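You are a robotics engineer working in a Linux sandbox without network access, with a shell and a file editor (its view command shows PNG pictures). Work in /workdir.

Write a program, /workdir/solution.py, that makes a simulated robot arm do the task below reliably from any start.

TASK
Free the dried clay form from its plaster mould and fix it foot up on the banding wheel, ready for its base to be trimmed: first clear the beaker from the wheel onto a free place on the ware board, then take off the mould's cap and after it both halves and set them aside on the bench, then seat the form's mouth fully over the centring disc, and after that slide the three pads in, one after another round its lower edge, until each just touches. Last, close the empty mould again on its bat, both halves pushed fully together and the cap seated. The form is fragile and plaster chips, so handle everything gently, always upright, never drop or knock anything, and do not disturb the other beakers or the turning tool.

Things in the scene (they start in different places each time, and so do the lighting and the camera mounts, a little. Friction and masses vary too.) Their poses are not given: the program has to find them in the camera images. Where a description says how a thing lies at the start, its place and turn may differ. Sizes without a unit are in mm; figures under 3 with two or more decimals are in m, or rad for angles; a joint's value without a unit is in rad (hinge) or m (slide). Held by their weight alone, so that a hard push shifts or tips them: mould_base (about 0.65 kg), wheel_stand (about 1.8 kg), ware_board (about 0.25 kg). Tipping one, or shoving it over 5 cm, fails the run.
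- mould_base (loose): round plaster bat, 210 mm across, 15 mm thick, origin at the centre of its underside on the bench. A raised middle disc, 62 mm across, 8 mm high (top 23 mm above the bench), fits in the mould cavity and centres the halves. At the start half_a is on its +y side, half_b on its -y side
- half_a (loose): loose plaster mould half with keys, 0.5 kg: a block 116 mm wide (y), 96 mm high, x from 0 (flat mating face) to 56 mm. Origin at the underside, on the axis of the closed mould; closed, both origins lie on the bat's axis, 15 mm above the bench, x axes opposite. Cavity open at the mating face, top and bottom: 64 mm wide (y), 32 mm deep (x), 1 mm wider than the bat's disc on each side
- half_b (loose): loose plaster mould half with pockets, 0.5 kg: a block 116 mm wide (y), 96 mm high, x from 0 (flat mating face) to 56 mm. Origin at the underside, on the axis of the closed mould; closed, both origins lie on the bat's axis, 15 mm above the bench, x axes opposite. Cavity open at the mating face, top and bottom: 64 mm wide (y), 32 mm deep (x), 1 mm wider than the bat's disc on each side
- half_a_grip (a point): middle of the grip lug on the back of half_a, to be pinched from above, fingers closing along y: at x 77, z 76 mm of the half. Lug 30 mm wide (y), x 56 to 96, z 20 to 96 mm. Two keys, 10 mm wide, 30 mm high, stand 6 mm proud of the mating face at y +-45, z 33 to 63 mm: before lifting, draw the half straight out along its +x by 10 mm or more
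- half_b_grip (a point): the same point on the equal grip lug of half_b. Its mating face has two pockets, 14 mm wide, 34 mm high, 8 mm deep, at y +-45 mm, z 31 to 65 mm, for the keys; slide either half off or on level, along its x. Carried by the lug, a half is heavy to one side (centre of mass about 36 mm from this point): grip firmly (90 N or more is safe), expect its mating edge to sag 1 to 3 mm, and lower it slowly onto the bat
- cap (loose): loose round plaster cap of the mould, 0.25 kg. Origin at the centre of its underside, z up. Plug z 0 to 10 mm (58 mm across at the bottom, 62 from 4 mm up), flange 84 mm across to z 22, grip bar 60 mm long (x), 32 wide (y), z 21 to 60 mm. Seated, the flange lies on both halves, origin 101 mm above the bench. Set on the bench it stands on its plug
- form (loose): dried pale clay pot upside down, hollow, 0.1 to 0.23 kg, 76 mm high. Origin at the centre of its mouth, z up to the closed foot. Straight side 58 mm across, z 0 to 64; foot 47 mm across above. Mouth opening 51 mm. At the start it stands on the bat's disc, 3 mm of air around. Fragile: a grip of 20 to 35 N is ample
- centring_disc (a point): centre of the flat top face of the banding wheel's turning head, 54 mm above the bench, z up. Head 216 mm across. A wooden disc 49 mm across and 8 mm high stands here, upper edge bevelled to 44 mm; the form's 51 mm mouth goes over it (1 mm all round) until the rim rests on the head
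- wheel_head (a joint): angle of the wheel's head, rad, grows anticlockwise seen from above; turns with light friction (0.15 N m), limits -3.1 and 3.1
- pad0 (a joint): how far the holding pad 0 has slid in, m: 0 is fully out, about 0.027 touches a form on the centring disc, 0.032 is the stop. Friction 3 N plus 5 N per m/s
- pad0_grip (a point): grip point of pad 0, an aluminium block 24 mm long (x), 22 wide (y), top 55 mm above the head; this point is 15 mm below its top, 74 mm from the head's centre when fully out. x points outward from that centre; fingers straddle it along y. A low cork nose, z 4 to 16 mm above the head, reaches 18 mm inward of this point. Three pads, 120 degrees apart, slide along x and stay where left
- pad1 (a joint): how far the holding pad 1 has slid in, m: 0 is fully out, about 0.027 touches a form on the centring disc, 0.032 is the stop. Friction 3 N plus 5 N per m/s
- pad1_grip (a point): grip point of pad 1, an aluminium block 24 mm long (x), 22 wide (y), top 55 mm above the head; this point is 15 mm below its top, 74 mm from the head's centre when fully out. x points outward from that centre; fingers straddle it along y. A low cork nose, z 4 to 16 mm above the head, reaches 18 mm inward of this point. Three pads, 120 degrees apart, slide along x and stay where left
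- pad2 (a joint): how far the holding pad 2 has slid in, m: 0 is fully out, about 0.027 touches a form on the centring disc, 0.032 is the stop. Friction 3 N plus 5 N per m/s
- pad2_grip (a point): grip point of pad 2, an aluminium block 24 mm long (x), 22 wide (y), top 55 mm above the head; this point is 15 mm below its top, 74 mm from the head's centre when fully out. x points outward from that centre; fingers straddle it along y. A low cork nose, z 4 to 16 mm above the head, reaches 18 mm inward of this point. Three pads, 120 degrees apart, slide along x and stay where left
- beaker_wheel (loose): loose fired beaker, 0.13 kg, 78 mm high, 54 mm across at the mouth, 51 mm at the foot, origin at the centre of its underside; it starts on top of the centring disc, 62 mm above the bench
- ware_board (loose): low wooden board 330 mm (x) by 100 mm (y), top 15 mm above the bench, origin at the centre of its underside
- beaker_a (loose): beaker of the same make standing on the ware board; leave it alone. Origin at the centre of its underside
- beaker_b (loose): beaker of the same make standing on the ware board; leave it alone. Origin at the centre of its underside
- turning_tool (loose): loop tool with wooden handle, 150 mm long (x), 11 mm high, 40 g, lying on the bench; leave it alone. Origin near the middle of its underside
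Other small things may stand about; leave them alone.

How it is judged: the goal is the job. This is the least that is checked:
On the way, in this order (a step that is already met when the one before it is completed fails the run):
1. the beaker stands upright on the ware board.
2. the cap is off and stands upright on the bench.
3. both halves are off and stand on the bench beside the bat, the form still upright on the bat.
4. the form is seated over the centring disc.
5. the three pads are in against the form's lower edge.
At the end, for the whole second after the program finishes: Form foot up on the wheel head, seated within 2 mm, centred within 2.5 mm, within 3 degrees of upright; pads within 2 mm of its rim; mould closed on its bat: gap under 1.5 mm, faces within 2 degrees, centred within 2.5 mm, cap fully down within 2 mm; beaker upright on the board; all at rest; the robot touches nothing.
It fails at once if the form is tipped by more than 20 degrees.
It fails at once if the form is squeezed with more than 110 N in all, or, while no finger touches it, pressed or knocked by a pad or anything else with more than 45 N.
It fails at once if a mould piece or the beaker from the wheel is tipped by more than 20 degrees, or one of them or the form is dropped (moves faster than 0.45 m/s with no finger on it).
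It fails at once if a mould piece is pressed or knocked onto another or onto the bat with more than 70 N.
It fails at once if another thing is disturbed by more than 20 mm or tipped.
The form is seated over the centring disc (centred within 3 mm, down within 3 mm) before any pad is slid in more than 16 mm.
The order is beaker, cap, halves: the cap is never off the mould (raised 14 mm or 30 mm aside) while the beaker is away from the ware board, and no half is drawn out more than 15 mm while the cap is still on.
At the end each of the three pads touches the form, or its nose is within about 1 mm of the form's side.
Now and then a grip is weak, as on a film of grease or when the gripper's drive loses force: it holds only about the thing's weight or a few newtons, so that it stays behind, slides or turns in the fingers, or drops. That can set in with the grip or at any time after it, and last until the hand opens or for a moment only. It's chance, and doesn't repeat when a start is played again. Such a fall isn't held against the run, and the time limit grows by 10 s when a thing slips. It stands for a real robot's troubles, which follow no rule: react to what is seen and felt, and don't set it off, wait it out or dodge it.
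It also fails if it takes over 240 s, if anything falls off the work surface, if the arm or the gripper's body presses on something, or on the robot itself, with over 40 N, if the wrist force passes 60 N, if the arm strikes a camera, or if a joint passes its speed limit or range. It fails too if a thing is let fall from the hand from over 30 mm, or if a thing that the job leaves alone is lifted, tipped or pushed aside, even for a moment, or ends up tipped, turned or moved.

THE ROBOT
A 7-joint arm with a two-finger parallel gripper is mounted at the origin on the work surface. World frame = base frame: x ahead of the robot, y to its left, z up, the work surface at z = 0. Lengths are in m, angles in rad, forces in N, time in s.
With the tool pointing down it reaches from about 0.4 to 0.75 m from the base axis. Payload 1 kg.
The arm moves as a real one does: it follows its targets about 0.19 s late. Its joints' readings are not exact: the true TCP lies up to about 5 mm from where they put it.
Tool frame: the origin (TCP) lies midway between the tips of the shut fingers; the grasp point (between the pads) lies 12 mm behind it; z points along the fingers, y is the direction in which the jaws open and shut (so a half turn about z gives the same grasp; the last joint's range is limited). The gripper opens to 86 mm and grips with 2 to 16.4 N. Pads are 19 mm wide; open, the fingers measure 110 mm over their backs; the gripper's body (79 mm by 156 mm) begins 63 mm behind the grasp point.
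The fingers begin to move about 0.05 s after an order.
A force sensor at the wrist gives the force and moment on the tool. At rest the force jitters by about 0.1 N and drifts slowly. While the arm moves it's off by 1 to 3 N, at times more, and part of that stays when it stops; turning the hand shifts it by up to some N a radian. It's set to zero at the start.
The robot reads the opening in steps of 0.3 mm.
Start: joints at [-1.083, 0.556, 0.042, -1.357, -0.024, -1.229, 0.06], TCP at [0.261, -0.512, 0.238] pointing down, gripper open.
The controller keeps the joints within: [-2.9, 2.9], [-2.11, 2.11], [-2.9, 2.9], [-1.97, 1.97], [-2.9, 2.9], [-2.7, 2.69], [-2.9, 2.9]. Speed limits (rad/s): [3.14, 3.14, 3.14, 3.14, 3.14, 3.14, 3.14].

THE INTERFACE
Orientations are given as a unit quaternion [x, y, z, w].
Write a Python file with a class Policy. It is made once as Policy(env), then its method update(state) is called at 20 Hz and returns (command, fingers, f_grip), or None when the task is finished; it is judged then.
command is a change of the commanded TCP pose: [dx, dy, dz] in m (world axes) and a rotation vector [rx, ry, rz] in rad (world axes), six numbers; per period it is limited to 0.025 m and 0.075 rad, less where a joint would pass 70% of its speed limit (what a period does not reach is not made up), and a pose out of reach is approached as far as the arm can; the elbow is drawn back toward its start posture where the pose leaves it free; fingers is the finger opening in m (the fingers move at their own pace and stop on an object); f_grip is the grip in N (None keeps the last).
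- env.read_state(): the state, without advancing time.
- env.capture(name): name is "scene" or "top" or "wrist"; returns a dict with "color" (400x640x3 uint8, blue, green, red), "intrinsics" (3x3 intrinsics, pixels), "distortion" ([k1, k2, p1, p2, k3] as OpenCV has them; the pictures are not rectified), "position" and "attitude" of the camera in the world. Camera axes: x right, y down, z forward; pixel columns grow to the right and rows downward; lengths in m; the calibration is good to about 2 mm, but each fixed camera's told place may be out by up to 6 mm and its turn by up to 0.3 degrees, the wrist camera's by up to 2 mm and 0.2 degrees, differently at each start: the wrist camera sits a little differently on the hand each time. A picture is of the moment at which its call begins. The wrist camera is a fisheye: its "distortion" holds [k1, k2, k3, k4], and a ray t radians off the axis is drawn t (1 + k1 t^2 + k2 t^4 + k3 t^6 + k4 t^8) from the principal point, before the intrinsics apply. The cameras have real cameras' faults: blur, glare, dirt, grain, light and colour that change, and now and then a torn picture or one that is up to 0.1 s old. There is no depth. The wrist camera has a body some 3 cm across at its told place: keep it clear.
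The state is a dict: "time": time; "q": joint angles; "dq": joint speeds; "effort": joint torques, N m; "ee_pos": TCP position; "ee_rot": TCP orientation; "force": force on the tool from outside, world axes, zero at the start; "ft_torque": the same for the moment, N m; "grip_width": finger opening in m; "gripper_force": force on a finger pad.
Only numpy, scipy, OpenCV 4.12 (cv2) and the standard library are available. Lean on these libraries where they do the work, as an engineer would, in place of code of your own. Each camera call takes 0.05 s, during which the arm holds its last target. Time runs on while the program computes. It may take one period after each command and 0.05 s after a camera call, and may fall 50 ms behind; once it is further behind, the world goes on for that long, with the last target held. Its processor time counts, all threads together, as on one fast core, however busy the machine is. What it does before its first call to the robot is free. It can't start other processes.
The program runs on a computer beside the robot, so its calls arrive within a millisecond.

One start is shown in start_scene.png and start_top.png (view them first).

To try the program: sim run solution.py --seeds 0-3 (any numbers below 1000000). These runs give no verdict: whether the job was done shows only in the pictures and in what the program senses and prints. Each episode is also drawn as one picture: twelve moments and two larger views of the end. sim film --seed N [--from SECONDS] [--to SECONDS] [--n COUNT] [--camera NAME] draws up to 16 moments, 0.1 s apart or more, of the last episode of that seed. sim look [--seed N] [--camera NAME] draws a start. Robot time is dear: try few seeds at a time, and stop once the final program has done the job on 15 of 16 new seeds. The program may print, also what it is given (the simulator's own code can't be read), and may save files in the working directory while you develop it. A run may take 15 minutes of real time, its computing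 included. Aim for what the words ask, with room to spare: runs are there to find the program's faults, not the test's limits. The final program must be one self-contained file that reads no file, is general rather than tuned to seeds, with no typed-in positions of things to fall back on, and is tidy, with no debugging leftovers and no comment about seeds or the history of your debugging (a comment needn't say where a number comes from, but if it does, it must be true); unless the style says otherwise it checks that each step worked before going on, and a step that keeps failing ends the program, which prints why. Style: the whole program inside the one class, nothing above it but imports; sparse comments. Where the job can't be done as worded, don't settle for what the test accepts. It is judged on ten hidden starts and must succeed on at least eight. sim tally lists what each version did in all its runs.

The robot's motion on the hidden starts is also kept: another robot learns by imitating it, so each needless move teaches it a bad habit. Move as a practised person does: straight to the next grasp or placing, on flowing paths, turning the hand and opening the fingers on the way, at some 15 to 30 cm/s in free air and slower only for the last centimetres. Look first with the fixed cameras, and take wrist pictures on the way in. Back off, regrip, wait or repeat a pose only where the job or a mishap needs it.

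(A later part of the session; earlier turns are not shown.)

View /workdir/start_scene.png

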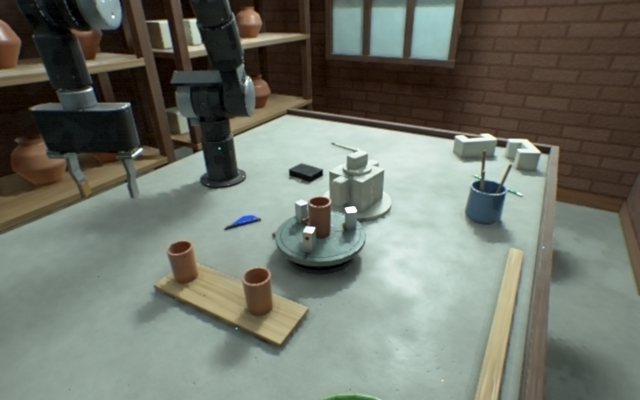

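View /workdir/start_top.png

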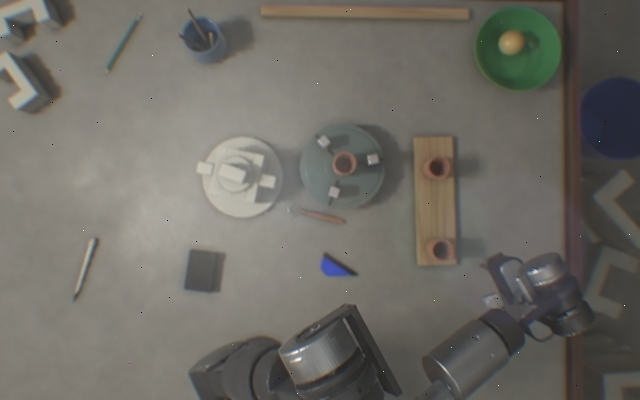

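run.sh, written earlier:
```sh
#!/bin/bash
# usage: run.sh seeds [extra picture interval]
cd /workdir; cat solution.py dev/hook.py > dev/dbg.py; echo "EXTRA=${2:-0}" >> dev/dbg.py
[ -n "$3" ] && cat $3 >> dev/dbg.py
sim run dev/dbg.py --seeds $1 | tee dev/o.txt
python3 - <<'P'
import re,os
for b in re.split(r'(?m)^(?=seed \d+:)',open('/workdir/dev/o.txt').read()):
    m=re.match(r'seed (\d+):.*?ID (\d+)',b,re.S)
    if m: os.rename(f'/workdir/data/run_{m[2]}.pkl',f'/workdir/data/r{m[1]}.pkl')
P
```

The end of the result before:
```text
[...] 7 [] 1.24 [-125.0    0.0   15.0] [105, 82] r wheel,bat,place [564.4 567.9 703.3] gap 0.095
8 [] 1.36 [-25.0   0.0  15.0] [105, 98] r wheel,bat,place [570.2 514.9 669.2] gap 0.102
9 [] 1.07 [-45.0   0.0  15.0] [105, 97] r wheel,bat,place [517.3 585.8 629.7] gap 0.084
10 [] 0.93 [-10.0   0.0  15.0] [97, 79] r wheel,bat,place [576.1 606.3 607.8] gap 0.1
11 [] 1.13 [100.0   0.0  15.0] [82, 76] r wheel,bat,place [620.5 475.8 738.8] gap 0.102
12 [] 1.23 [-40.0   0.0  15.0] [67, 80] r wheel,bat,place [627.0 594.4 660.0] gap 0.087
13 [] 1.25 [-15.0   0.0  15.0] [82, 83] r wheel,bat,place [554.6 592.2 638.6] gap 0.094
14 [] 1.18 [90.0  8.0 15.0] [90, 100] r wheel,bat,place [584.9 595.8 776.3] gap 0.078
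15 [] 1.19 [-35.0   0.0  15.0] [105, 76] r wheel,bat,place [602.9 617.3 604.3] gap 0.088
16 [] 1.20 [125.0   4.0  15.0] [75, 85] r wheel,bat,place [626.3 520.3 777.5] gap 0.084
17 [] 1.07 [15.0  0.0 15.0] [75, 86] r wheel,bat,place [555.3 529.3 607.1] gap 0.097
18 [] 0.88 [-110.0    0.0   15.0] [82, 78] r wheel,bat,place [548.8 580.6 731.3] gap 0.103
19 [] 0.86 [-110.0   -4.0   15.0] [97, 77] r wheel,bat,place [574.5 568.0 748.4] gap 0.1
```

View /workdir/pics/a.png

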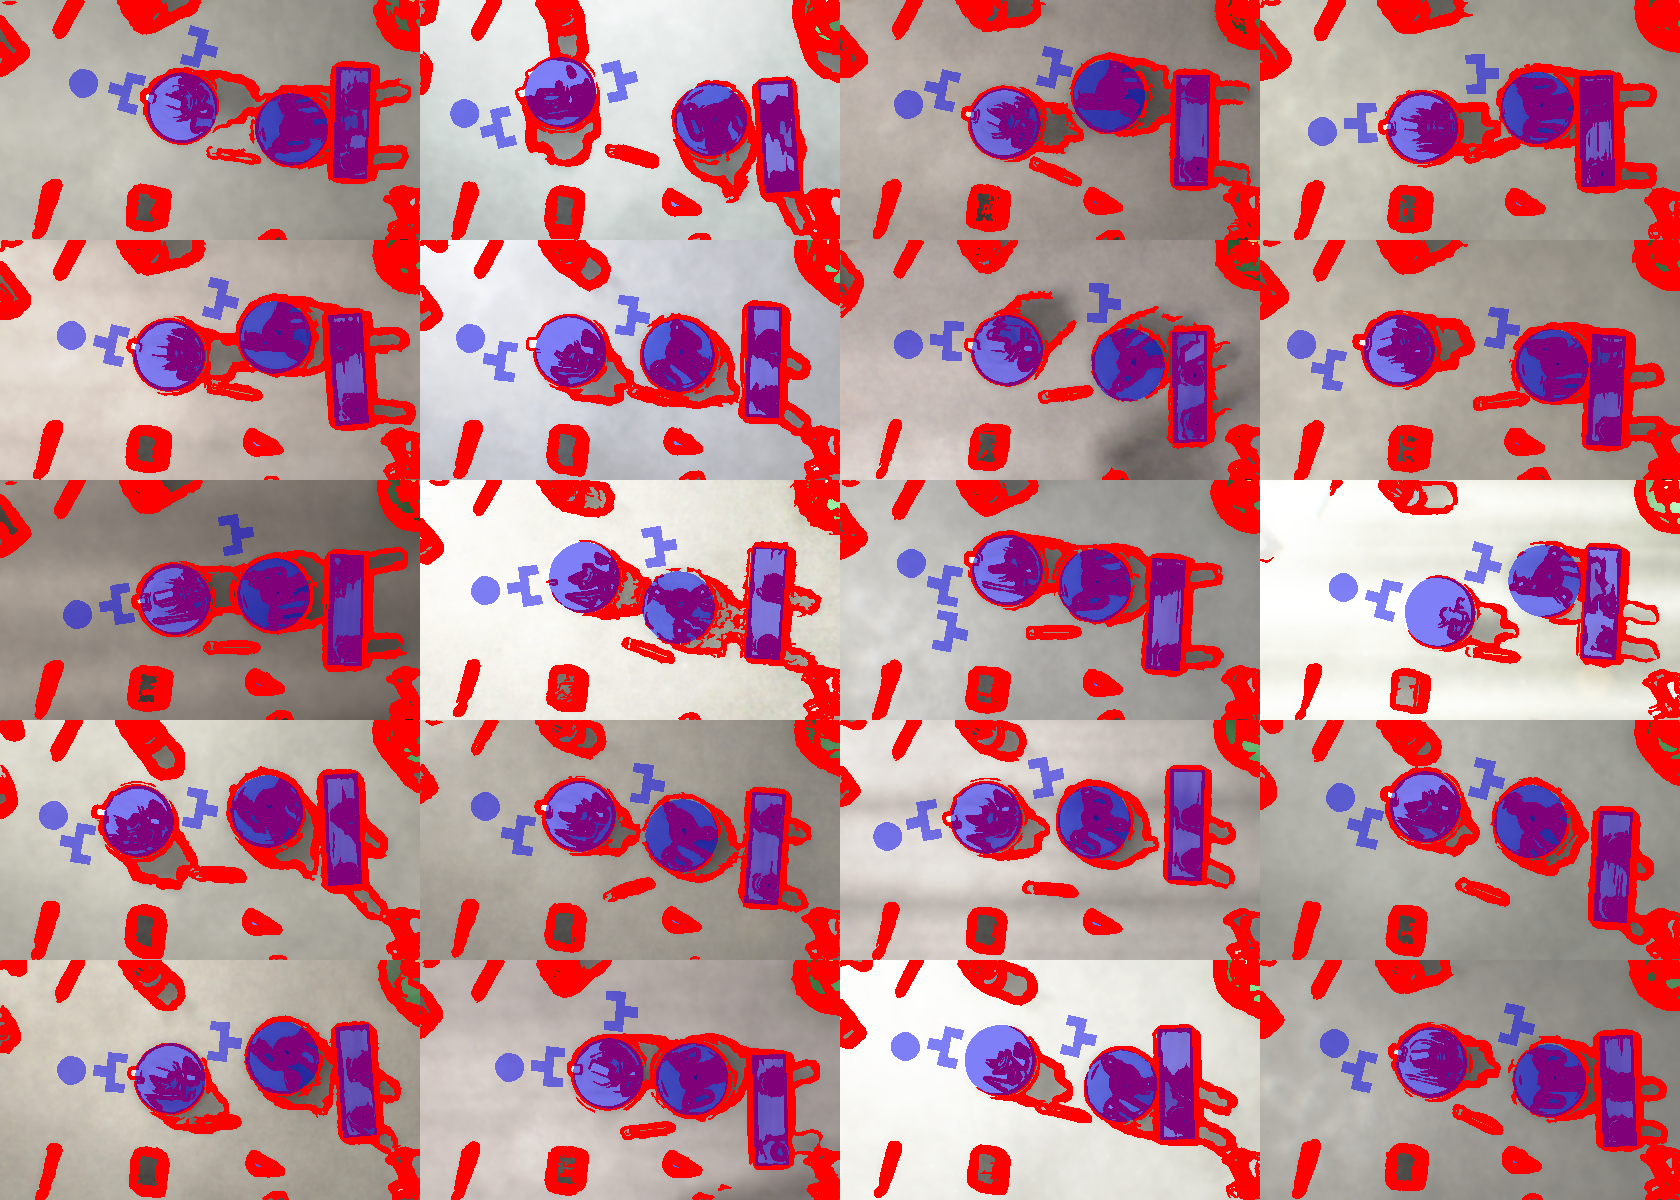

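```bash
cd /workdir; dev/run.sh 0 10; cd dev; python3 show.py 0 phase; python3 show.py 0 ev
```

```text
seed 0: ran (50.18 s, 1.02 s of it while the program computed)
  peaks (forces smoothed over 0.04 s; joint_speed as a share of its limit): {'wrist_N': 15.96, 'joint_speed': 0.4}
  printed:
    ID 4089861
seed 0 drawn, picture: /workdir/pics/film_22_0.png
1 run
0.00  None [ 260.2 -508.8  235.5] -63 [0.0 0.0 0.0] 85.6
1.49 pick/travel None [ 260.3 -508.7  235.5] -63 [ 0.1  0.0 -0.1] 85.6
3.39 pick/settle None [ 484.5 -272.1  127.6] -63 [-0.2  0.2 -0.2] 77.9
4.04 pick None [ 482.3 -273.4  112.5] -63 [-0.1  0.3 -0.0] 61.9
4.24 travel beaker [ 482.2 -273.2  112.3] -63 [0.2 0.2 0.5] 53.6
5.94 lower/creep beaker [ 480.3 -451.1   84.0] -63 [ 0.3 -0.0 -1.5] 53.6
6.64 release/pause None [ 479.1 -453.3   65.5] -63 [-0.2  0.5  1.5] 53.6
6.84 pick/travel None [ 478.7 -453.1   63.9] -63 [-0.4  0.4 -0.3] 71.8
9.79 pick/settle None [545.5  52.3 143.4] -104 [ 2.3 -1.0  0.0] 56.1
10.44 pick None [542.9  54.8 128.2] -104 [ 2.3 -1.0 -0.0] 40.0
10.64 set_aside/travel cap [543.2  54.4 127.8] -104 [ 2.5 -1.1  0.3] 32.3
12.99 set_aside/lower/creep cap [619.0 347.0  43.7] -104 [ 2.8 -1.4 -2.3] 32.3
13.59 set_aside/release/pause None [618.0 348.7  27.2] -104 [ 1.5 -1.1  0.4] 32.3
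13.79 pick/travel None [617.8 349.2  25.7] -104 [ 2.1 -1.6  0.0] 50.5
15.69 pick/settle None [560.0 122.6  89.0] -104 [ 3.1 -1.2 -0.1] 53.9
16.34 pick None [558.5 119.7  76.5] -104 [ 2.1 -1.1  0.0] 37.9
16.54 set_aside/travel half_a [558.5 119.5  76.4] -104 [ 2.2 -1.0  0.1] 29.9
18.34 set_aside/lower/creep half_a [544.5 285.5  74.8] -104 [ 2.3 -1.0 -5.3] 29.9
18.99 set_aside/release/pause None [546.4 288.7  60.9] -104 [ 2.3 -1.1 -1.3] 29.9
19.19 pick/travel None [546.7 287.9  60.4] -104 [ 2.0 -1.1  0.0] 48.0
21.44 pick/settle None [527.3 -12.6  88.2] -104 [ 2.3 -0.9  0.2] 53.9
22.09 pick None [526.3 -14.1  76.3] -104 [ 2.3 -1.0  0.0] 37.9
22.29 set_aside/travel half_b [526.3 -14.3  76.2] -104 [ 2.3 -0.9 -0.0] 29.9
24.84 set_aside/lower/creep half_b [715.3 -27.6  75.7] -104 [ 2.6 -1.0 -5.1] 29.9
25.54 set_aside/release/pause None [718.3 -26.8  59.6] -104 [ 1.8 -1.0 -1.4] 29.9
25.74 pick/travel None [719.8 -26.9  59.3] -104 [ 2.4 -1.1  0.4] 48.0
27.59 pick/settle None [545.1  53.2  69.2] -104 [ 2.1 -0.5 -0.3] 81.9
28.19 pick None [543.4  53.4  58.4] -104 [ 2.0 -1.2  0.0] 65.9
28.39 travel form [543.3  53.4  58.2] -104 [ 2.3 -1.1  0.2] 57.6
30.24 settle form [ 482.1 -269.3  110.2] -104 [ 2.9 -1.3 -2.3] 57.6
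30.74 creep form [ 483.0 -274.2  100.6] -104 [ 2.1 -1.0 -1.8] 57.6
31.84 release/pause None [ 483.6 -274.8   89.2] -104 [1.4 0.1 3.7] 57.6
32.04 pick/travel None [ 483.7 -275.3   88.3] -104 [ 1.9 -0.6  0.3] 75.8
33.74 pick/settle None [ 553.6 -252.0   93.7] -162 [ 3.1 -4.9 -0.9] 45.9
34.19 pick None [ 553.1 -250.6   80.4] -162 [ 2.8 -4.9 -0.2] 29.9
34.39 creep pad0 [ 552.8 -251.1   78.9] -162 [ 3.1 -4.6  2.9] 21.9
36.99 release/pause None [ 522.5 -259.7   79.6] -162 [  5.3  -3.3 -15.6] 21.9
37.19 pick/travel None [ 523.3 -266.0   85.5] -162 [ 3.2 -6.0  0.6] 40.0
39.99 pick/settle None [ 427.6 -230.1   95.8] -42 [-0.9  0.6 -0.1] 45.9
40.59 pick None [ 422.4 -226.7   79.4] -42 [-1.2  0.4  0.0] 29.9
40.79 creep pad1 [ 423.1 -226.6   79.5] -42 [-1.5  1.2  0.3] 21.9
42.49 release/pause None [ 440.2 -241.7   79.6] -42 [-4.2  6.4  4.7] 21.9
42.69 pick/travel None [ 440.3 -246.8   80.4] -42 [-2.6  0.4  0.1] 40.0
44.44 pick/settle None [ 464.5 -346.8   96.7] -102 [ 2.1 -0.1  0.2] 45.9
44.94 pick None [ 462.0 -345.5   80.6] -102 [ 2.4 -1.0 -0.2] 29.9
45.14 creep pad2 [ 462.6 -345.6   79.6] -102 [ 2.9 -1.5  1.0] 21.9
47.74 release/pause None [ 467.9 -313.5   80.0] -102 [ -0.1  -3.8 -14.3] 21.9
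47.94 travel None [ 473.3 -312.9   84.7] -102 [ 3.4 -0.7  0.5] 40.0
48.64  None [ 468.4 -314.8  149.7] -102 [ 2.5 -1.9  0.3] 43.7
cpu [0.03, 0.031, 0.031, 0.032, 0.033, 0.034, 0.035, 0.036, 0.036, 0.039, 0.04, 1.396]
0.00 fit 2 head [482.0, -277.0, 54.0] 18.9 [2.0, -1.0, -0.0, 0.0, -0.0, 0.9] 0.52 456
0.00 fit 2 head [478.4, -273.5, 54.0] 18.7 [-1.6, 2.5, 0.0, 0.0, 0.0, 0.7] 0.56 536
0.00 fit 2 bat [545.3, 51.5, -0.0] -14.1 [2.3, -2.5, -0.0, 0.0, 0.0, -0.3] 0.51 609
0.00 fit 2 bat [540.7, 57.2, 0.0] -14.4 [-2.3, 3.2, 0.0, 0.0, -0.0, -0.6] 0.45 708
0.00 fit 2 board [500.2, -457.1, -0.0] -1.9 [-0.8, -1.1, -0.0, -0.0, 0.0, -0.8] 0.77 296
0.00 fit 2 board [498.8, -455.5, 0.0] -1.7 [-2.2, 0.5, 0.0, 0.0, 0.0, -0.6] 0.63 294
0.00 fit 2 beaker_a [382.5, -451.6, 15.0] -0.0 [-1.5, -1.6, -0.0, 0.0, -0.0, -0.0] 0.47 64
0.00 fit 2 beaker_a [380.8, -446.4, 15.0] -0.3 [-3.2, 3.6, -0.0, -0.0, 0.0, -0.3] 0.6 103
0.00 fit 2 beaker_b [575.0, -467.5, 15.0] -0.0 [5.0, -5.5, -0.0, -0.0, 0.0, -0.0] 0.45 65
0.00 fit 2 beaker_b [567.3, -459.1, 15.0] -0.3 [-2.7, 2.9, 0.0, -0.0, 0.0, -0.3] 0.72 103
2.49 fit 3 head [485.2, -271.4, 50.5] 18.5 [4.3, 4.6, -3.5, -0.0, -0.0, -0.3] 0.52 436
2.74 fit 4 head [484.5, -271.7, 50.4] 18.6 [3.1, 3.6, -1.0, -0.0, -0.0, 0.1] 0.58 446
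2.99 fit 5 head [483.6, -272.2, 49.8] 18.5 [0.5, 0.8, -1.3, -0.1, -0.0, -0.1] 0.52 416
4.94 fit 7 board [502.2, -453.2, 0.5] -1.9 [2.4, 3.4, 0.5, -0.0, -0.1, -0.0] 0.52 459
5.19 fit 9 board [503.8, -452.9, 0.5] -1.7 [1.6, 1.5, -0.6, -0.0, 0.0, 0.2] 0.62 437
5.44 fit 10 board [505.0, -454.7, -3.6] -2.0 [2.0, -1.8, -4.0, -0.0, -0.0, -0.2] 0.52 291
5.69 fit 11 board [503.4, -453.6, -0.3] -1.7 [-0.2, -2.8, 0.1, -0.0, -0.0, 0.2] 0.66 341
8.79 fit 14 bat [545.1, 56.5, -5.8] -14.9 [0.6, 4.0, -5.8, 0.0, -0.0, -0.8] 0.42 256
9.04 fit 15 bat [543.6, 54.8, -8.0] -14.3 [-0.3, 1.9, -4.5, -0.0, 0.0, 0.1] 0.47 356
9.29 fit 16 bat [543.6, 54.5, -1.5] -13.7 [-0.2, 0.1, 4.7, -0.0, -0.0, 0.8] 0.56 435
9.54 fit 17 bat [543.1, 54.7, -2.5] -13.0 [-0.8, -0.3, 1.1, -0.0, -0.2, 1.1] 0.53 427
14.94 fit 23 bat [541.8, 54.4, -1.1] -13.8 [-1.4, -0.0, 2.1, 0.0, 0.0, -0.3] 0.41 580
15.19 fit 24 bat [541.7, 53.5, -0.4] -14.7 [-0.4, -1.2, 1.3, 0.0, 0.0, -1.1] 0.46 530
15.44 fit 25 bat [541.9, 53.0, -1.1] -14.1 [-0.2, -1.8, 0.0, -0.0, 0.0, -0.1] 0.55 488
15.44 fit 25 half_a [541.3, 53.1, 13.4] 75.4 [-0.5, -0.1, -0.5, 0.0, -0.0, -0.6] 0.55 161
20.19 fit 30 bat [542.1, 52.4, -1.5] -14.5 [0.3, -0.8, -0.3, 0.0, 0.0, -0.5] 0.45 471
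20.44 fit 31 bat [542.6, 52.7, -2.3] -13.6 [0.6, -0.5, -1.0, 0.0, 0.0, 0.5] 0.5 426
20.69 fit 32 bat [543.1, 53.2, -1.1] -14.2 [0.6, -0.0, 0.6, 0.0, 0.0, -0.2] 0.49 372
20.94 fit 33 bat [543.5, 53.6, -1.0] -13.9 [0.6, 0.4, 0.5, -0.0, 0.0, 0.1] 0.57 379
21.19 fit 34 bat [543.2, 54.1, -1.2] -14.6 [-0.0, 0.9, 0.1, -0.0, -0.0, -0.6] 0.56 355
26.54 fit 41 bat [544.1, 53.7, -0.6] -14.1 [0.9, -0.3, 0.7, -0.0, -0.0, -0.0] 0.53 317
26.79 fit 42 bat [543.9, 53.9, -0.2] -14.0 [0.7, -0.2, 0.7, -0.0, 0.0, -0.0] 0.58 325
27.04 fit 43 bat [543.1, 53.8, -2.1] -14.1 [-0.1, -0.3, -1.5, -0.0, 0.0, -0.0] 0.62 325
27.29 fit 44 bat [543.1, 53.4, -3.7] -14.1 [-0.3, -0.4, -2.5, -0.0, -0.1, -0.1] 0.62 298
27.29 fit 44 form [543.0, 53.9, 19.2] -0.6 [-0.6, 0.1, -2.4, -0.0, -0.1, -0.1] 0.56 91
29.49 fit 47 head [482.0, -278.4, 50.7] 18.0 [-0.8, -5.5, -0.3, 0.0, -0.0, -0.5] 0.43 407
29.74 fit 49 head [482.9, -275.9, 50.5] 17.9 [0.0, -2.9, -0.3, 0.0, -0.0, -0.5] 0.58 397
29.99 fit 50 head [483.3, -274.8, 50.1] 17.9 [0.4, -0.9, -0.4, 0.0, -0.0, -0.3] 0.42 376
32.94 fit 54 head [483.7, -273.1, 51.3] 18.1 [0.5, 0.8, 1.0, -0.0, -0.0, 0.0] 0.48 422
32.94 fit 54 pad0 [556.8, -250.7, 50.8] 17.6 [2.9, -0.6, 0.0, 0.0, 0.0, -0.5] 0.29 27
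33.19 fit 55 head [483.1, -273.4, 49.2] 18.6 [-0.5, -0.3, -1.5, 0.0, 0.0, 0.5] 0.53 448
33.19 fit 55 pad0 [552.0, -250.1, 50.4] 19.7 [-1.9, -0.0, 0.3, 0.0, 0.0, 1.6] 0.59 62
33.44 fit 56 head [483.1, -273.7, 49.2] 18.0 [-0.5, -0.6, -0.9, -0.0, -0.0, -0.1] 0.53 432
38.54 fit 62 head [478.0, -273.7, 49.1] 17.7 [-5.2, -0.1, -0.6, 0.0, 0.0, -0.4] 0.47 390
38.54 fit 62 pad1 [425.0, -226.3, 49.3] 138.2 [1.1, -2.0, -0.0, 0.0, 0.0, 0.1] 0.58 76
38.79 fit 63 head [477.1, -273.9, 49.7] 18.1 [-1.9, -0.2, 0.4, -0.0, -0.0, -0.1] 0.61 389
38.79 fit 63 pad1 [424.8, -226.7, 49.5] 135.0 [1.8, -1.4, 0.0, -0.0, -0.0, -3.1] 0.66 65
39.04 fit 64 head [476.8, -274.1, 49.9] 18.4 [-0.9, -0.3, 0.4, 0.0, 0.0, 0.3] 0.62 372
39.04 fit 64 pad1 [423.1, -227.5, 49.7] 137.4 [0.2, -1.6, 0.0, -0.0, -0.0, -0.7] 0.46 50
39.29 fit 65 head [477.0, -274.1, 49.7] 17.6 [-0.2, -0.0, 0.0, -0.0, -0.0, -0.5] 0.6 375
39.29 fit 65 pad1 [425.0, -226.8, 49.7] 137.3 [2.3, -0.9, 0.0, -0.0, -0.0, -0.8] 0.67 66
39.54 fit 66 head [477.1, -274.4, 49.2] 17.8 [0.1, -0.6, -0.5, 0.0, 0.0, -0.4] 0.62 354
39.54 fit 66 pad1 [424.8, -227.0, 49.3] 136.8 [1.6, -0.8, -0.0, -0.0, -0.0, -1.4] 0.72 50
39.79 fit 67 head [477.0, -274.9, 49.4] 17.8 [-0.1, -1.0, 0.1, 0.0, 0.0, -0.3] 0.62 371
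43.49 fit 71 head [477.7, -274.5, 50.4] 17.2 [0.6, 0.1, 1.2, -0.0, -0.0, -0.9] 0.58 368
43.74 fit 72 head [477.7, -274.0, 50.1] 17.5 [0.4, -0.2, 0.5, 0.0, -0.0, -0.5] 0.6 361
43.99 fit 73 head [477.9, -273.2, 50.3] 17.4 [0.5, 0.3, 0.6, -0.0, -0.0, -0.6] 0.54 311
44.24 fit 74 head [477.9, -272.3, 51.3] 17.8 [0.5, 0.6, 1.3, -0.0, -0.0, -0.2] 0.52 245
```

```bash
cd /workdir/dev; python3 show.py 0 log 16.2 19.3 2; echo; python3 show.py 0 log 30.2 37.4 2;  python3 show.py 0 pics 17 17.5 18.5 22.5 24 25 29.7 31 37
```

View /workdir/pics/a.png

View /workdir/pics/film_22_0.png

```text
16.24 settle [558.6 119.8  76.6] [-0.0  0.4 -0.8] F [ 2.2 -1.1  0.0] T [-3.5 -6.0  0.0] w37.9 g0.0
16.34 pick [558.5 119.7  76.5] [ 0.0  0.4 -0.7] F [ 2.1 -1.1  0.0] T [-3.7 -6.2 -1.0] w37.9 g0.0
16.44 pick [558.5 119.6  76.4] [ 0.1  0.6 -0.6] F [ 2.0 -1.2  0.0] T [-2.6 -6.7  0.5] w34.2 g0.0
16.54 travel [558.5 119.5  76.4] [ 0.2  1.0 -0.6] F [ 2.2 -1.0  0.1] T [-1.4 -7.4  0.2] w29.9 g16.4
16.64 travel [558.5 119.5  76.4] [ 1.0  4.3 -0.6] F [ 2.2 -0.8  0.4] T [ 0.7 -6.9  0.4] w29.9 g16.4
16.74 travel [558.5 119.6  76.4] [ 2.3  9.7 -0.6] F [ 1.7 -0.7  2.5] T [ 3.2 -0.6  1.7] w29.9 g16.4
16.84 travel [558.5 119.8  76.3] [ 3.9 15.9 -0.5] F [ 1.9 -2.1  4.8] T [-27.3   0.3   9.4] w29.9 g16.4
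16.94 travel [559.1 120.9  76.2] [ 4.9 20.9 -0.3] F [ 1.3 -5.9  4.4] T [-110.1    1.2    5.4] w29.9 g16.4
17.09 travel [560.8 127.0  75.6] [ 4.8 21.3  5.5] F [ 1.3 -7.3  4.5] T [-137.2   13.5   -6.2] w29.9 g16.4
17.19 travel [562.1 135.2  75.4] [ 3.1 18.0 12.9] F [ 2.3 -3.9 -1.1] T [-53.9 -12.7   2.2] w29.9 g16.4
17.29 travel [561.6 144.0  76.8] [ 2.1 19.5 17.0] F [ 2.0 -1.1 -6.3] T [ 15.8 -12.7  -0.9] w29.9 g16.4
17.39 travel [561.3 152.0  80.4] [ 0.1 26.5 14.0] F [ 2.7 -1.1 -6.5] T [ 16.7 -17.5   0.6] w29.9 g16.4
17.49 travel [561.2 159.8  86.7] [-2.6 37.0  7.7] F [ 2.1 -2.4 -5.8] T [-4.1 -5.9 -0.2] w29.9 g16.4
17.64 travel [560.1 183.6  92.4] [-6.0 42.8  2.0] F [ 3.2 -0.4 -5.9] T [ 13.9 -13.6   0.6] w29.9 g16.4
17.74 travel [557.0 198.0  94.2] [-5.9 48.5 -0.6] F [ 1.0 -1.6 -6.3] T [11.5 -2.0 -0.2] w29.9 g16.4
17.84 travel [556.9 215.6  98.8] [-8.5 48.3 -9.5] F [ 3.0 -2.5 -4.4] T [ -9.0 -13.6   0.8] w29.9 g16.4
17.94 travel [553.7 242.1  98.5] [ -7.4  35.7 -15.6] F [ 2.4  0.9 -4.4] T [ 30.4 -13.1   0.3] w29.9 g16.4
18.04 travel [549.1 260.4  94.3] [ -4.2  25.9 -18.3] F [ 1.6 -0.4 -5.2] T [20.7 -3.3 -0.7] w29.9 g16.4
18.19 travel [545.6 277.9  84.0] [ -1.0  10.4 -15.6] F [ 1.5 -1.6 -6.2] T [19.7 -9.1 -0.1] w29.9 g16.4
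18.29 travel [543.8 284.2  77.4] [  0.9   4.2 -10.0] F [ 2.1 -0.8 -5.5] T [19.1 -3.4 -0.6] w29.9 g16.4
18.39 creep [545.0 285.8  72.2] [-0.4  2.5 -6.8] F [ 2.9 -0.8 -5.5] T [ 17.8 -18.4   0.1] w29.9 g16.4
18.49 creep [544.7 285.8  69.0] [-0.0  2.6 -5.5] F [ 1.9 -1.5 -5.6] T [ 8.9 -4.2 -0.4] w29.9 g16.4
18.59 creep [546.1 287.1  67.5] [-1.4  1.2 -6.1] F [ 2.4 -0.8 -5.1] T [ 16.2 -15.1   0.8] w29.9 g16.4
18.74 creep [546.3 288.1  64.6] [-1.7  0.3 -5.2] F [ 2.2 -1.3 -5.6] T [ 13.3 -11.6  -0.1] w29.9 g16.4
18.84 creep [546.4 288.9  63.4] [-1.8 -0.5 -6.0] F [ 1.9 -1.0 -5.6] T [13.1 -7.7 -0.2] w29.9 g16.4
18.94 creep [546.7 289.0  61.7] [-2.0 -0.6 -6.3] F [ 2.9 -1.1 -5.3] T [ 13.8 -15.2   0.7] w29.9 g16.4
19.04 pause [546.4 288.7  60.9] [-1.8 -0.4  0.0] F [ 1.8 -1.5  0.6] T [17.4 27.1 -5.5] w29.9 g16.4
19.14 pause [546.6 288.1  60.3] [-2.0  0.2  0.6] F [ 1.9 -1.6 -0.1] T [-4.9 -5.6  0.8] w41.3 g0.0
19.24 travel [546.5 288.0  60.4] [-1.8  0.3  5.4] F [ 2.1 -1.0  0.1] T [-2.3 -8.1 -0.2] w50.5 g0.0

30.24 settle [ 482.1 -269.3  110.2] [  1.0  -4.9 -10.3] F [ 2.9 -1.3 -2.3] T [ -3.9 -12.2  -0.0] w57.6 g16.4
30.39 settle [ 481.3 -272.7  102.4] [ 1.8 -1.5 -2.5] F [ 2.3 -1.2 -2.7] T [-4.6 -4.8 -0.3] w57.6 g16.4
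30.49 settle [ 482.7 -273.4  101.4] [ 0.4 -0.8 -1.5] F [ 2.6 -1.0 -2.0] T [-2.6 -8.4  1.2] w57.6 g16.4
30.59 settle [ 483.1 -273.6  100.9] [ 0.0 -0.7 -1.0] F [ 2.5 -1.1 -2.0] T [-3.9 -8.0  0.2] w57.6 g16.4
30.69 settle [ 483.0 -274.1  100.7] [ 0.1 -0.1 -0.8] F [ 2.2 -1.2 -1.9] T [-3.9 -6.4  0.1] w57.6 g16.4
30.79 creep [ 483.0 -274.3  100.6] [ 0.1  0.1 -2.2] F [ 2.3 -1.0 -1.8] T [-2.7 -7.7  0.6] w57.6 g16.4
30.94 creep [ 483.1 -274.6  100.0] [ 0.0  0.4 -3.2] F [ 2.0 -1.3 -1.6] T [-2.6 -7.2 -0.1] w57.6 g16.4
31.04 creep [ 483.5 -274.9   99.3] [-0.4  0.6 -3.9] F [ 2.3 -1.3 -2.0] T [-4.0 -7.9 -0.4] w57.6 g16.4
31.14 creep [ 483.9 -275.1   98.2] [-0.8  0.8 -4.3] F [ 2.2 -1.1 -1.7] T [-3.6 -5.7  0.4] w57.6 g16.4
31.24 creep [ 484.4 -275.3   97.0] [-1.3  1.1 -4.6] F [ 2.5 -1.0 -2.2] T [-3.2 -6.4  0.8] w57.6 g16.4
31.34 creep [ 484.9 -275.6   95.8] [-1.8  1.4 -4.9] F [ 2.2 -1.3 -1.9] T [-3.9 -6.8  0.3] w57.6 g16.4
31.49 creep [ 484.1 -275.1   93.5] [-1.0  0.8 -4.2] F [ 1.8 -0.7 -1.7] T [ 6.4 -1.0 -0.6] w57.6 g16.4
31.59 creep [ 483.9 -274.9   91.9] [-0.8  0.7 -4.0] F [ 2.1 -0.9 -1.9] T [ 3.7 -6.4  0.0] w57.6 g16.4
31.69 creep [ 483.8 -274.8   90.5] [-0.7  0.6 -4.1] F [ 2.2 -0.7 -2.0] T [ 2.3 -9.0  0.3] w57.6 g16.4
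31.79 creep [ 483.6 -274.8   89.2] [-0.5  0.6 -4.3] F [ 1.8 -0.3  0.0] T [12.8  5.3 -0.4] w57.6 g16.4
31.89 pause [ 483.6 -274.8   89.1] [-0.5  0.6  0.0] F [0.9 1.1 7.2] T [37.2 22.8 -0.7] w57.6 g16.4
31.99 pause [ 483.6 -275.2   87.4] [-0.5  1.0  1.7] F [ 2.2 -1.1 -0.8] T [-3.0 -6.7 -0.5] w69.0 g0.0
32.09 travel [ 484.7 -275.5   88.6] [-1.6  1.3  5.5] F [ 3.4 -1.5  0.4] T [ -7.3 -15.9  -0.7] w78.2 g0.0
32.19 travel [ 482.0 -274.3   87.8] [ 1.1  0.0 18.2] F [ 2.0 -1.1 -0.2] T [-2.9 -5.1  0.8] w79.5 g0.0
32.29 travel [ 479.1 -272.6   89.4] [ 4.0 -1.6 31.6] F [ 2.4 -1.0 -1.5] T [-1.6 -6.4  0.5] w79.5 g0.0
32.39 travel [ 479.1 -272.7   99.9] [ 4.5 -1.3 35.4] F [ 2.3 -1.1 -0.6] T [-2.9 -6.8  0.5] w79.5 g0.0
32.49 travel [ 481.8 -274.2  116.2] [ 5.0  1.2 28.6] F [ 2.5 -0.1  0.5] T [-3.0 -6.6 -0.5] w79.5 g0.0
32.59 travel [ 483.3 -274.8  130.5] [ 9.1  3.7 16.1] F [ 1.9 -1.7  0.7] T [-4.3 -7.4  0.3] w75.8 g0.0
32.69 travel [ 486.1 -274.9  140.5] [13.8  6.2  6.1] F [ 2.3 -0.9  1.1] T [-4.0 -5.1  0.5] w59.8 g0.0
32.79 travel [ 490.9 -272.8  146.0] [17.7  7.0  0.7] F [ 2.1 -1.8  0.1] T [-4.3 -4.6  1.1] w48.0 g0.0
32.89 travel [ 498.9 -271.5  151.4] [19.1  8.8 -4.9] F [ 3.6 -2.7  0.4] T [-7.9 -8.9  0.2] w46.2 g0.0
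33.04 travel [ 510.7 -266.5  151.2] [17.2  7.4 -9.7] F [ 3.4 -2.5 -0.3] T [ -7.6 -11.4   0.8] w45.9 g0.0
33.14 travel [ 517.4 -264.1  150.8] [ 20.8   8.5 -19.9] F [ 3.7 -2.3 -0.3] T [-7.1 -6.6  2.2] w45.9 g0.0
33.29 travel [ 530.7 -259.9  143.0] [ 17.5   8.0 -30.7] F [ 4.1 -2.6  0.5] T [-12.1 -13.5   2.0] w45.9 g0.0
33.39 travel [ 537.1 -256.2  135.1] [ 15.6   6.0 -37.9] F [ 1.6 -3.3  1.3] T [-10.4  -4.7   1.1] w45.9 g0.0
33.54 travel [ 547.7 -251.7  113.4] [  5.4   1.4 -30.1] F [ 3.2 -4.9 -0.1] T [-11.8 -10.9   0.4] w45.9 g0.0
33.64 travel [ 551.3 -250.0  103.0] [  1.8  -0.3 -23.2] F [ 3.6 -4.3  0.3] T [-11.9  -8.1   2.5] w45.9 g0.0
33.74 settle [ 553.6 -252.0   93.7] [ -0.6   1.7 -14.1] F [ 3.1 -4.9 -0.9] T [-14.9  -6.3   2.4] w45.9 g0.0
33.84 settle [ 554.5 -252.9   88.0] [-1.6  2.6 -8.3] F [ 3.4 -5.3  0.3] T [-17.3  -8.4   2.5] w42.2 g0.0
33.94 settle [ 554.6 -250.9   84.4] [-1.6  0.6 -4.7] F [ 3.2 -4.9 -0.0] T [-15.0  -9.3   2.9] w31.7 g0.0
34.04 settle [ 554.3 -250.0   82.5] [-1.4 -0.3 -2.8] F [ 3.1 -4.8  0.2] T [-14.9  -8.8   2.9] w30.2 g0.0
34.14 settle [ 553.6 -250.6   81.1] [-0.6  0.2 -1.4] F [ 3.0 -5.0  0.1] T [-14.7  -8.0   2.4] w29.9 g0.0
34.24 pick [ 552.9 -250.6   79.8] [ 0.1  0.2 -0.1] F [ 2.9 -4.9 -0.0] T [-16.0  -8.3   3.9] w29.9 g0.0
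34.34 pick [ 552.8 -251.1   78.9] [0.2 0.7 0.7] F [ 3.3 -5.1  0.7] T [-10.2  -9.4   8.7] w21.9 g16.4
34.44 creep [ 552.8 -251.1   78.9] [-3.6 -0.5  0.8] F [ 2.6 -4.5  5.5] T [-10.8  -2.3  10.0] w21.9 g16.4
34.54 creep [ 552.8 -251.1   78.9] [-7.4 -1.8  0.8] F [ 3.7 -3.9  5.4] T [ -2.7 -16.7   8.0] w21.9 g16.4
34.69 creep [ 551.3 -251.5   78.9] [-9.8 -2.5  0.7] F [ 6.5 -4.9  2.8] T [-14.1 -53.2   6.7] w21.9 g16.4
34.79 creep [ 547.2 -253.0   78.9] [-9.4 -2.4  0.7] F [ 6.7 -4.9  1.1] T [-19.5 -63.1  15.0] w21.9 g16.4
34.89 creep [ 543.0 -254.4   79.0] [-7.2 -1.6  0.7] F [ 6.6 -5.1 -0.8] T [-30.0 -70.1  17.5] w21.9 g16.4
34.99 creep [ 538.7 -255.8   79.0] [-2.9 -0.2  0.7] F [ 6.5 -6.1 -3.2] T [-38.6 -74.9  18.9] w21.9 g16.4
35.09 creep [ 536.2 -256.6   79.0] [-0.3  0.7  0.7] F [ 6.8 -6.6 -4.3] T [-46.9 -78.1  20.8] w21.9 g16.4
35.24 creep [ 535.5 -256.9   79.0] [-0.1  0.8  0.7] F [ 6.9 -7.3 -6.2] T [-62.1 -84.1  13.9] w21.9 g16.4
35.34 creep [ 535.3 -256.9   79.0] [-0.8  0.4  0.7] F [ 7.1 -7.6 -7.2] T [-68.8 -86.8  15.2] w21.9 g16.4
35.44 creep [ 534.7 -256.4   79.0] [-1.2 -0.4  0.7] F [ 6.7 -7.5 -8.4] T [-69.0 -86.6  23.1] w21.9 g16.4
35.54 creep [ 534.0 -256.2   79.0] [-1.5 -0.9  0.7] F [ 6.9 -7.4 -9.2] T [-69.8 -88.7  26.7] w21.9 g16.4
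35.64 creep [ 533.0 -256.3   79.0] [-1.4 -1.1  0.6] F [  7.0  -7.0 -10.3] T [-66.1 -86.9  28.7] w21.9 g16.4
35.79 creep [ 531.6 -256.5   79.1] [-0.9 -1.2  0.6] F [  6.5  -6.5 -11.5] T [-64.1 -86.5  31.1] w21.9 g16.4
35.89 creep [ 531.0 -256.6   79.1] [-1.3 -1.4  0.6] F [  6.4  -6.5 -12.1] T [-60.6 -85.4  31.3] w21.9 g16.4
35.99 creep [ 530.0 -256.8   79.1] [-1.3 -1.5  0.6] F [  6.4  -6.1 -12.7] T [-55.5 -85.8  28.8] w21.9 g16.4
36.09 creep [ 529.1 -257.0   79.2] [-1.3 -1.7  0.5] F [  6.4  -5.5 -13.2] T [-50.2 -85.6  26.6] w21.9 g16.4
36.19 creep [ 528.3 -257.3   79.3] [-1.4 -1.6  0.4] F [  6.4  -5.2 -13.7] T [-39.9 -86.2  25.8] w21.9 g16.4
36.34 creep [ 527.1 -257.9   79.4] [-1.2 -1.4  0.2] F [  6.2  -5.0 -14.5] T [-28.5 -85.5  19.3] w21.9 g16.4
36.44 creep [ 526.4 -258.2   79.5] [-1.5 -1.4  0.1] F [  5.9  -4.6 -14.9] T [-20.0 -85.1  16.2] w21.9 g16.4
36.54 creep [ 525.9 -258.4   79.7] [-1.9 -1.4  0.0] F [  6.4  -4.3 -14.9] T [-11.4 -91.0  12.1] w21.9 g16.4
36.64 creep [ 525.1 -258.7   79.8] [-1.6 -1.3 -0.1] F [  6.2  -4.1 -15.2] T [ -2.5 -93.0   8.6] w21.9 g16.4
36.74 creep [ 523.6 -259.1   79.7] [-0.1 -0.9 -0.0] F [  5.5  -3.7 -15.5] T [  0.9 -84.9   6.2] w21.9 g16.4
36.89 creep [ 522.5 -259.7   79.6] [ 1.0 -0.3  0.1] F [  5.4  -3.5 -15.5] T [  7.5 -77.6  -0.4] w21.9 g16.4
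36.99 pause [ 522.5 -259.7   79.6] [ 1.0 -0.3  0.1] F [  5.3  -3.3 -15.6] T [ 10.6 -72.5  -4.7] w21.9 g16.4
37.09 pause [ 522.0 -261.9   82.4] [ 1.5  1.9 -2.7] F [ 2.6 -3.7 -1.5] T [ 7.0 -1.1  4.0] w25.9 g0.6
37.19 travel [ 523.3 -266.0   85.5] [ 0.2  6.0 -4.5] F [ 3.2 -6.0  0.6] T [-21.5 -10.0   1.7] w40.0 g0.0
37.29 travel [ 524.1 -263.8   84.3] [-0.6  3.8  5.7] F [ 3.2 -4.9 -0.4] T [-13.8 -10.1   2.1] w43.4 g0.0
37.39 travel [ 525.1 -262.2   84.7] [-1.7  2.3 19.8] F [ 3.7 -5.3 -0.4] T [-17.2 -14.4   3.5] w43.7 g0.0
```

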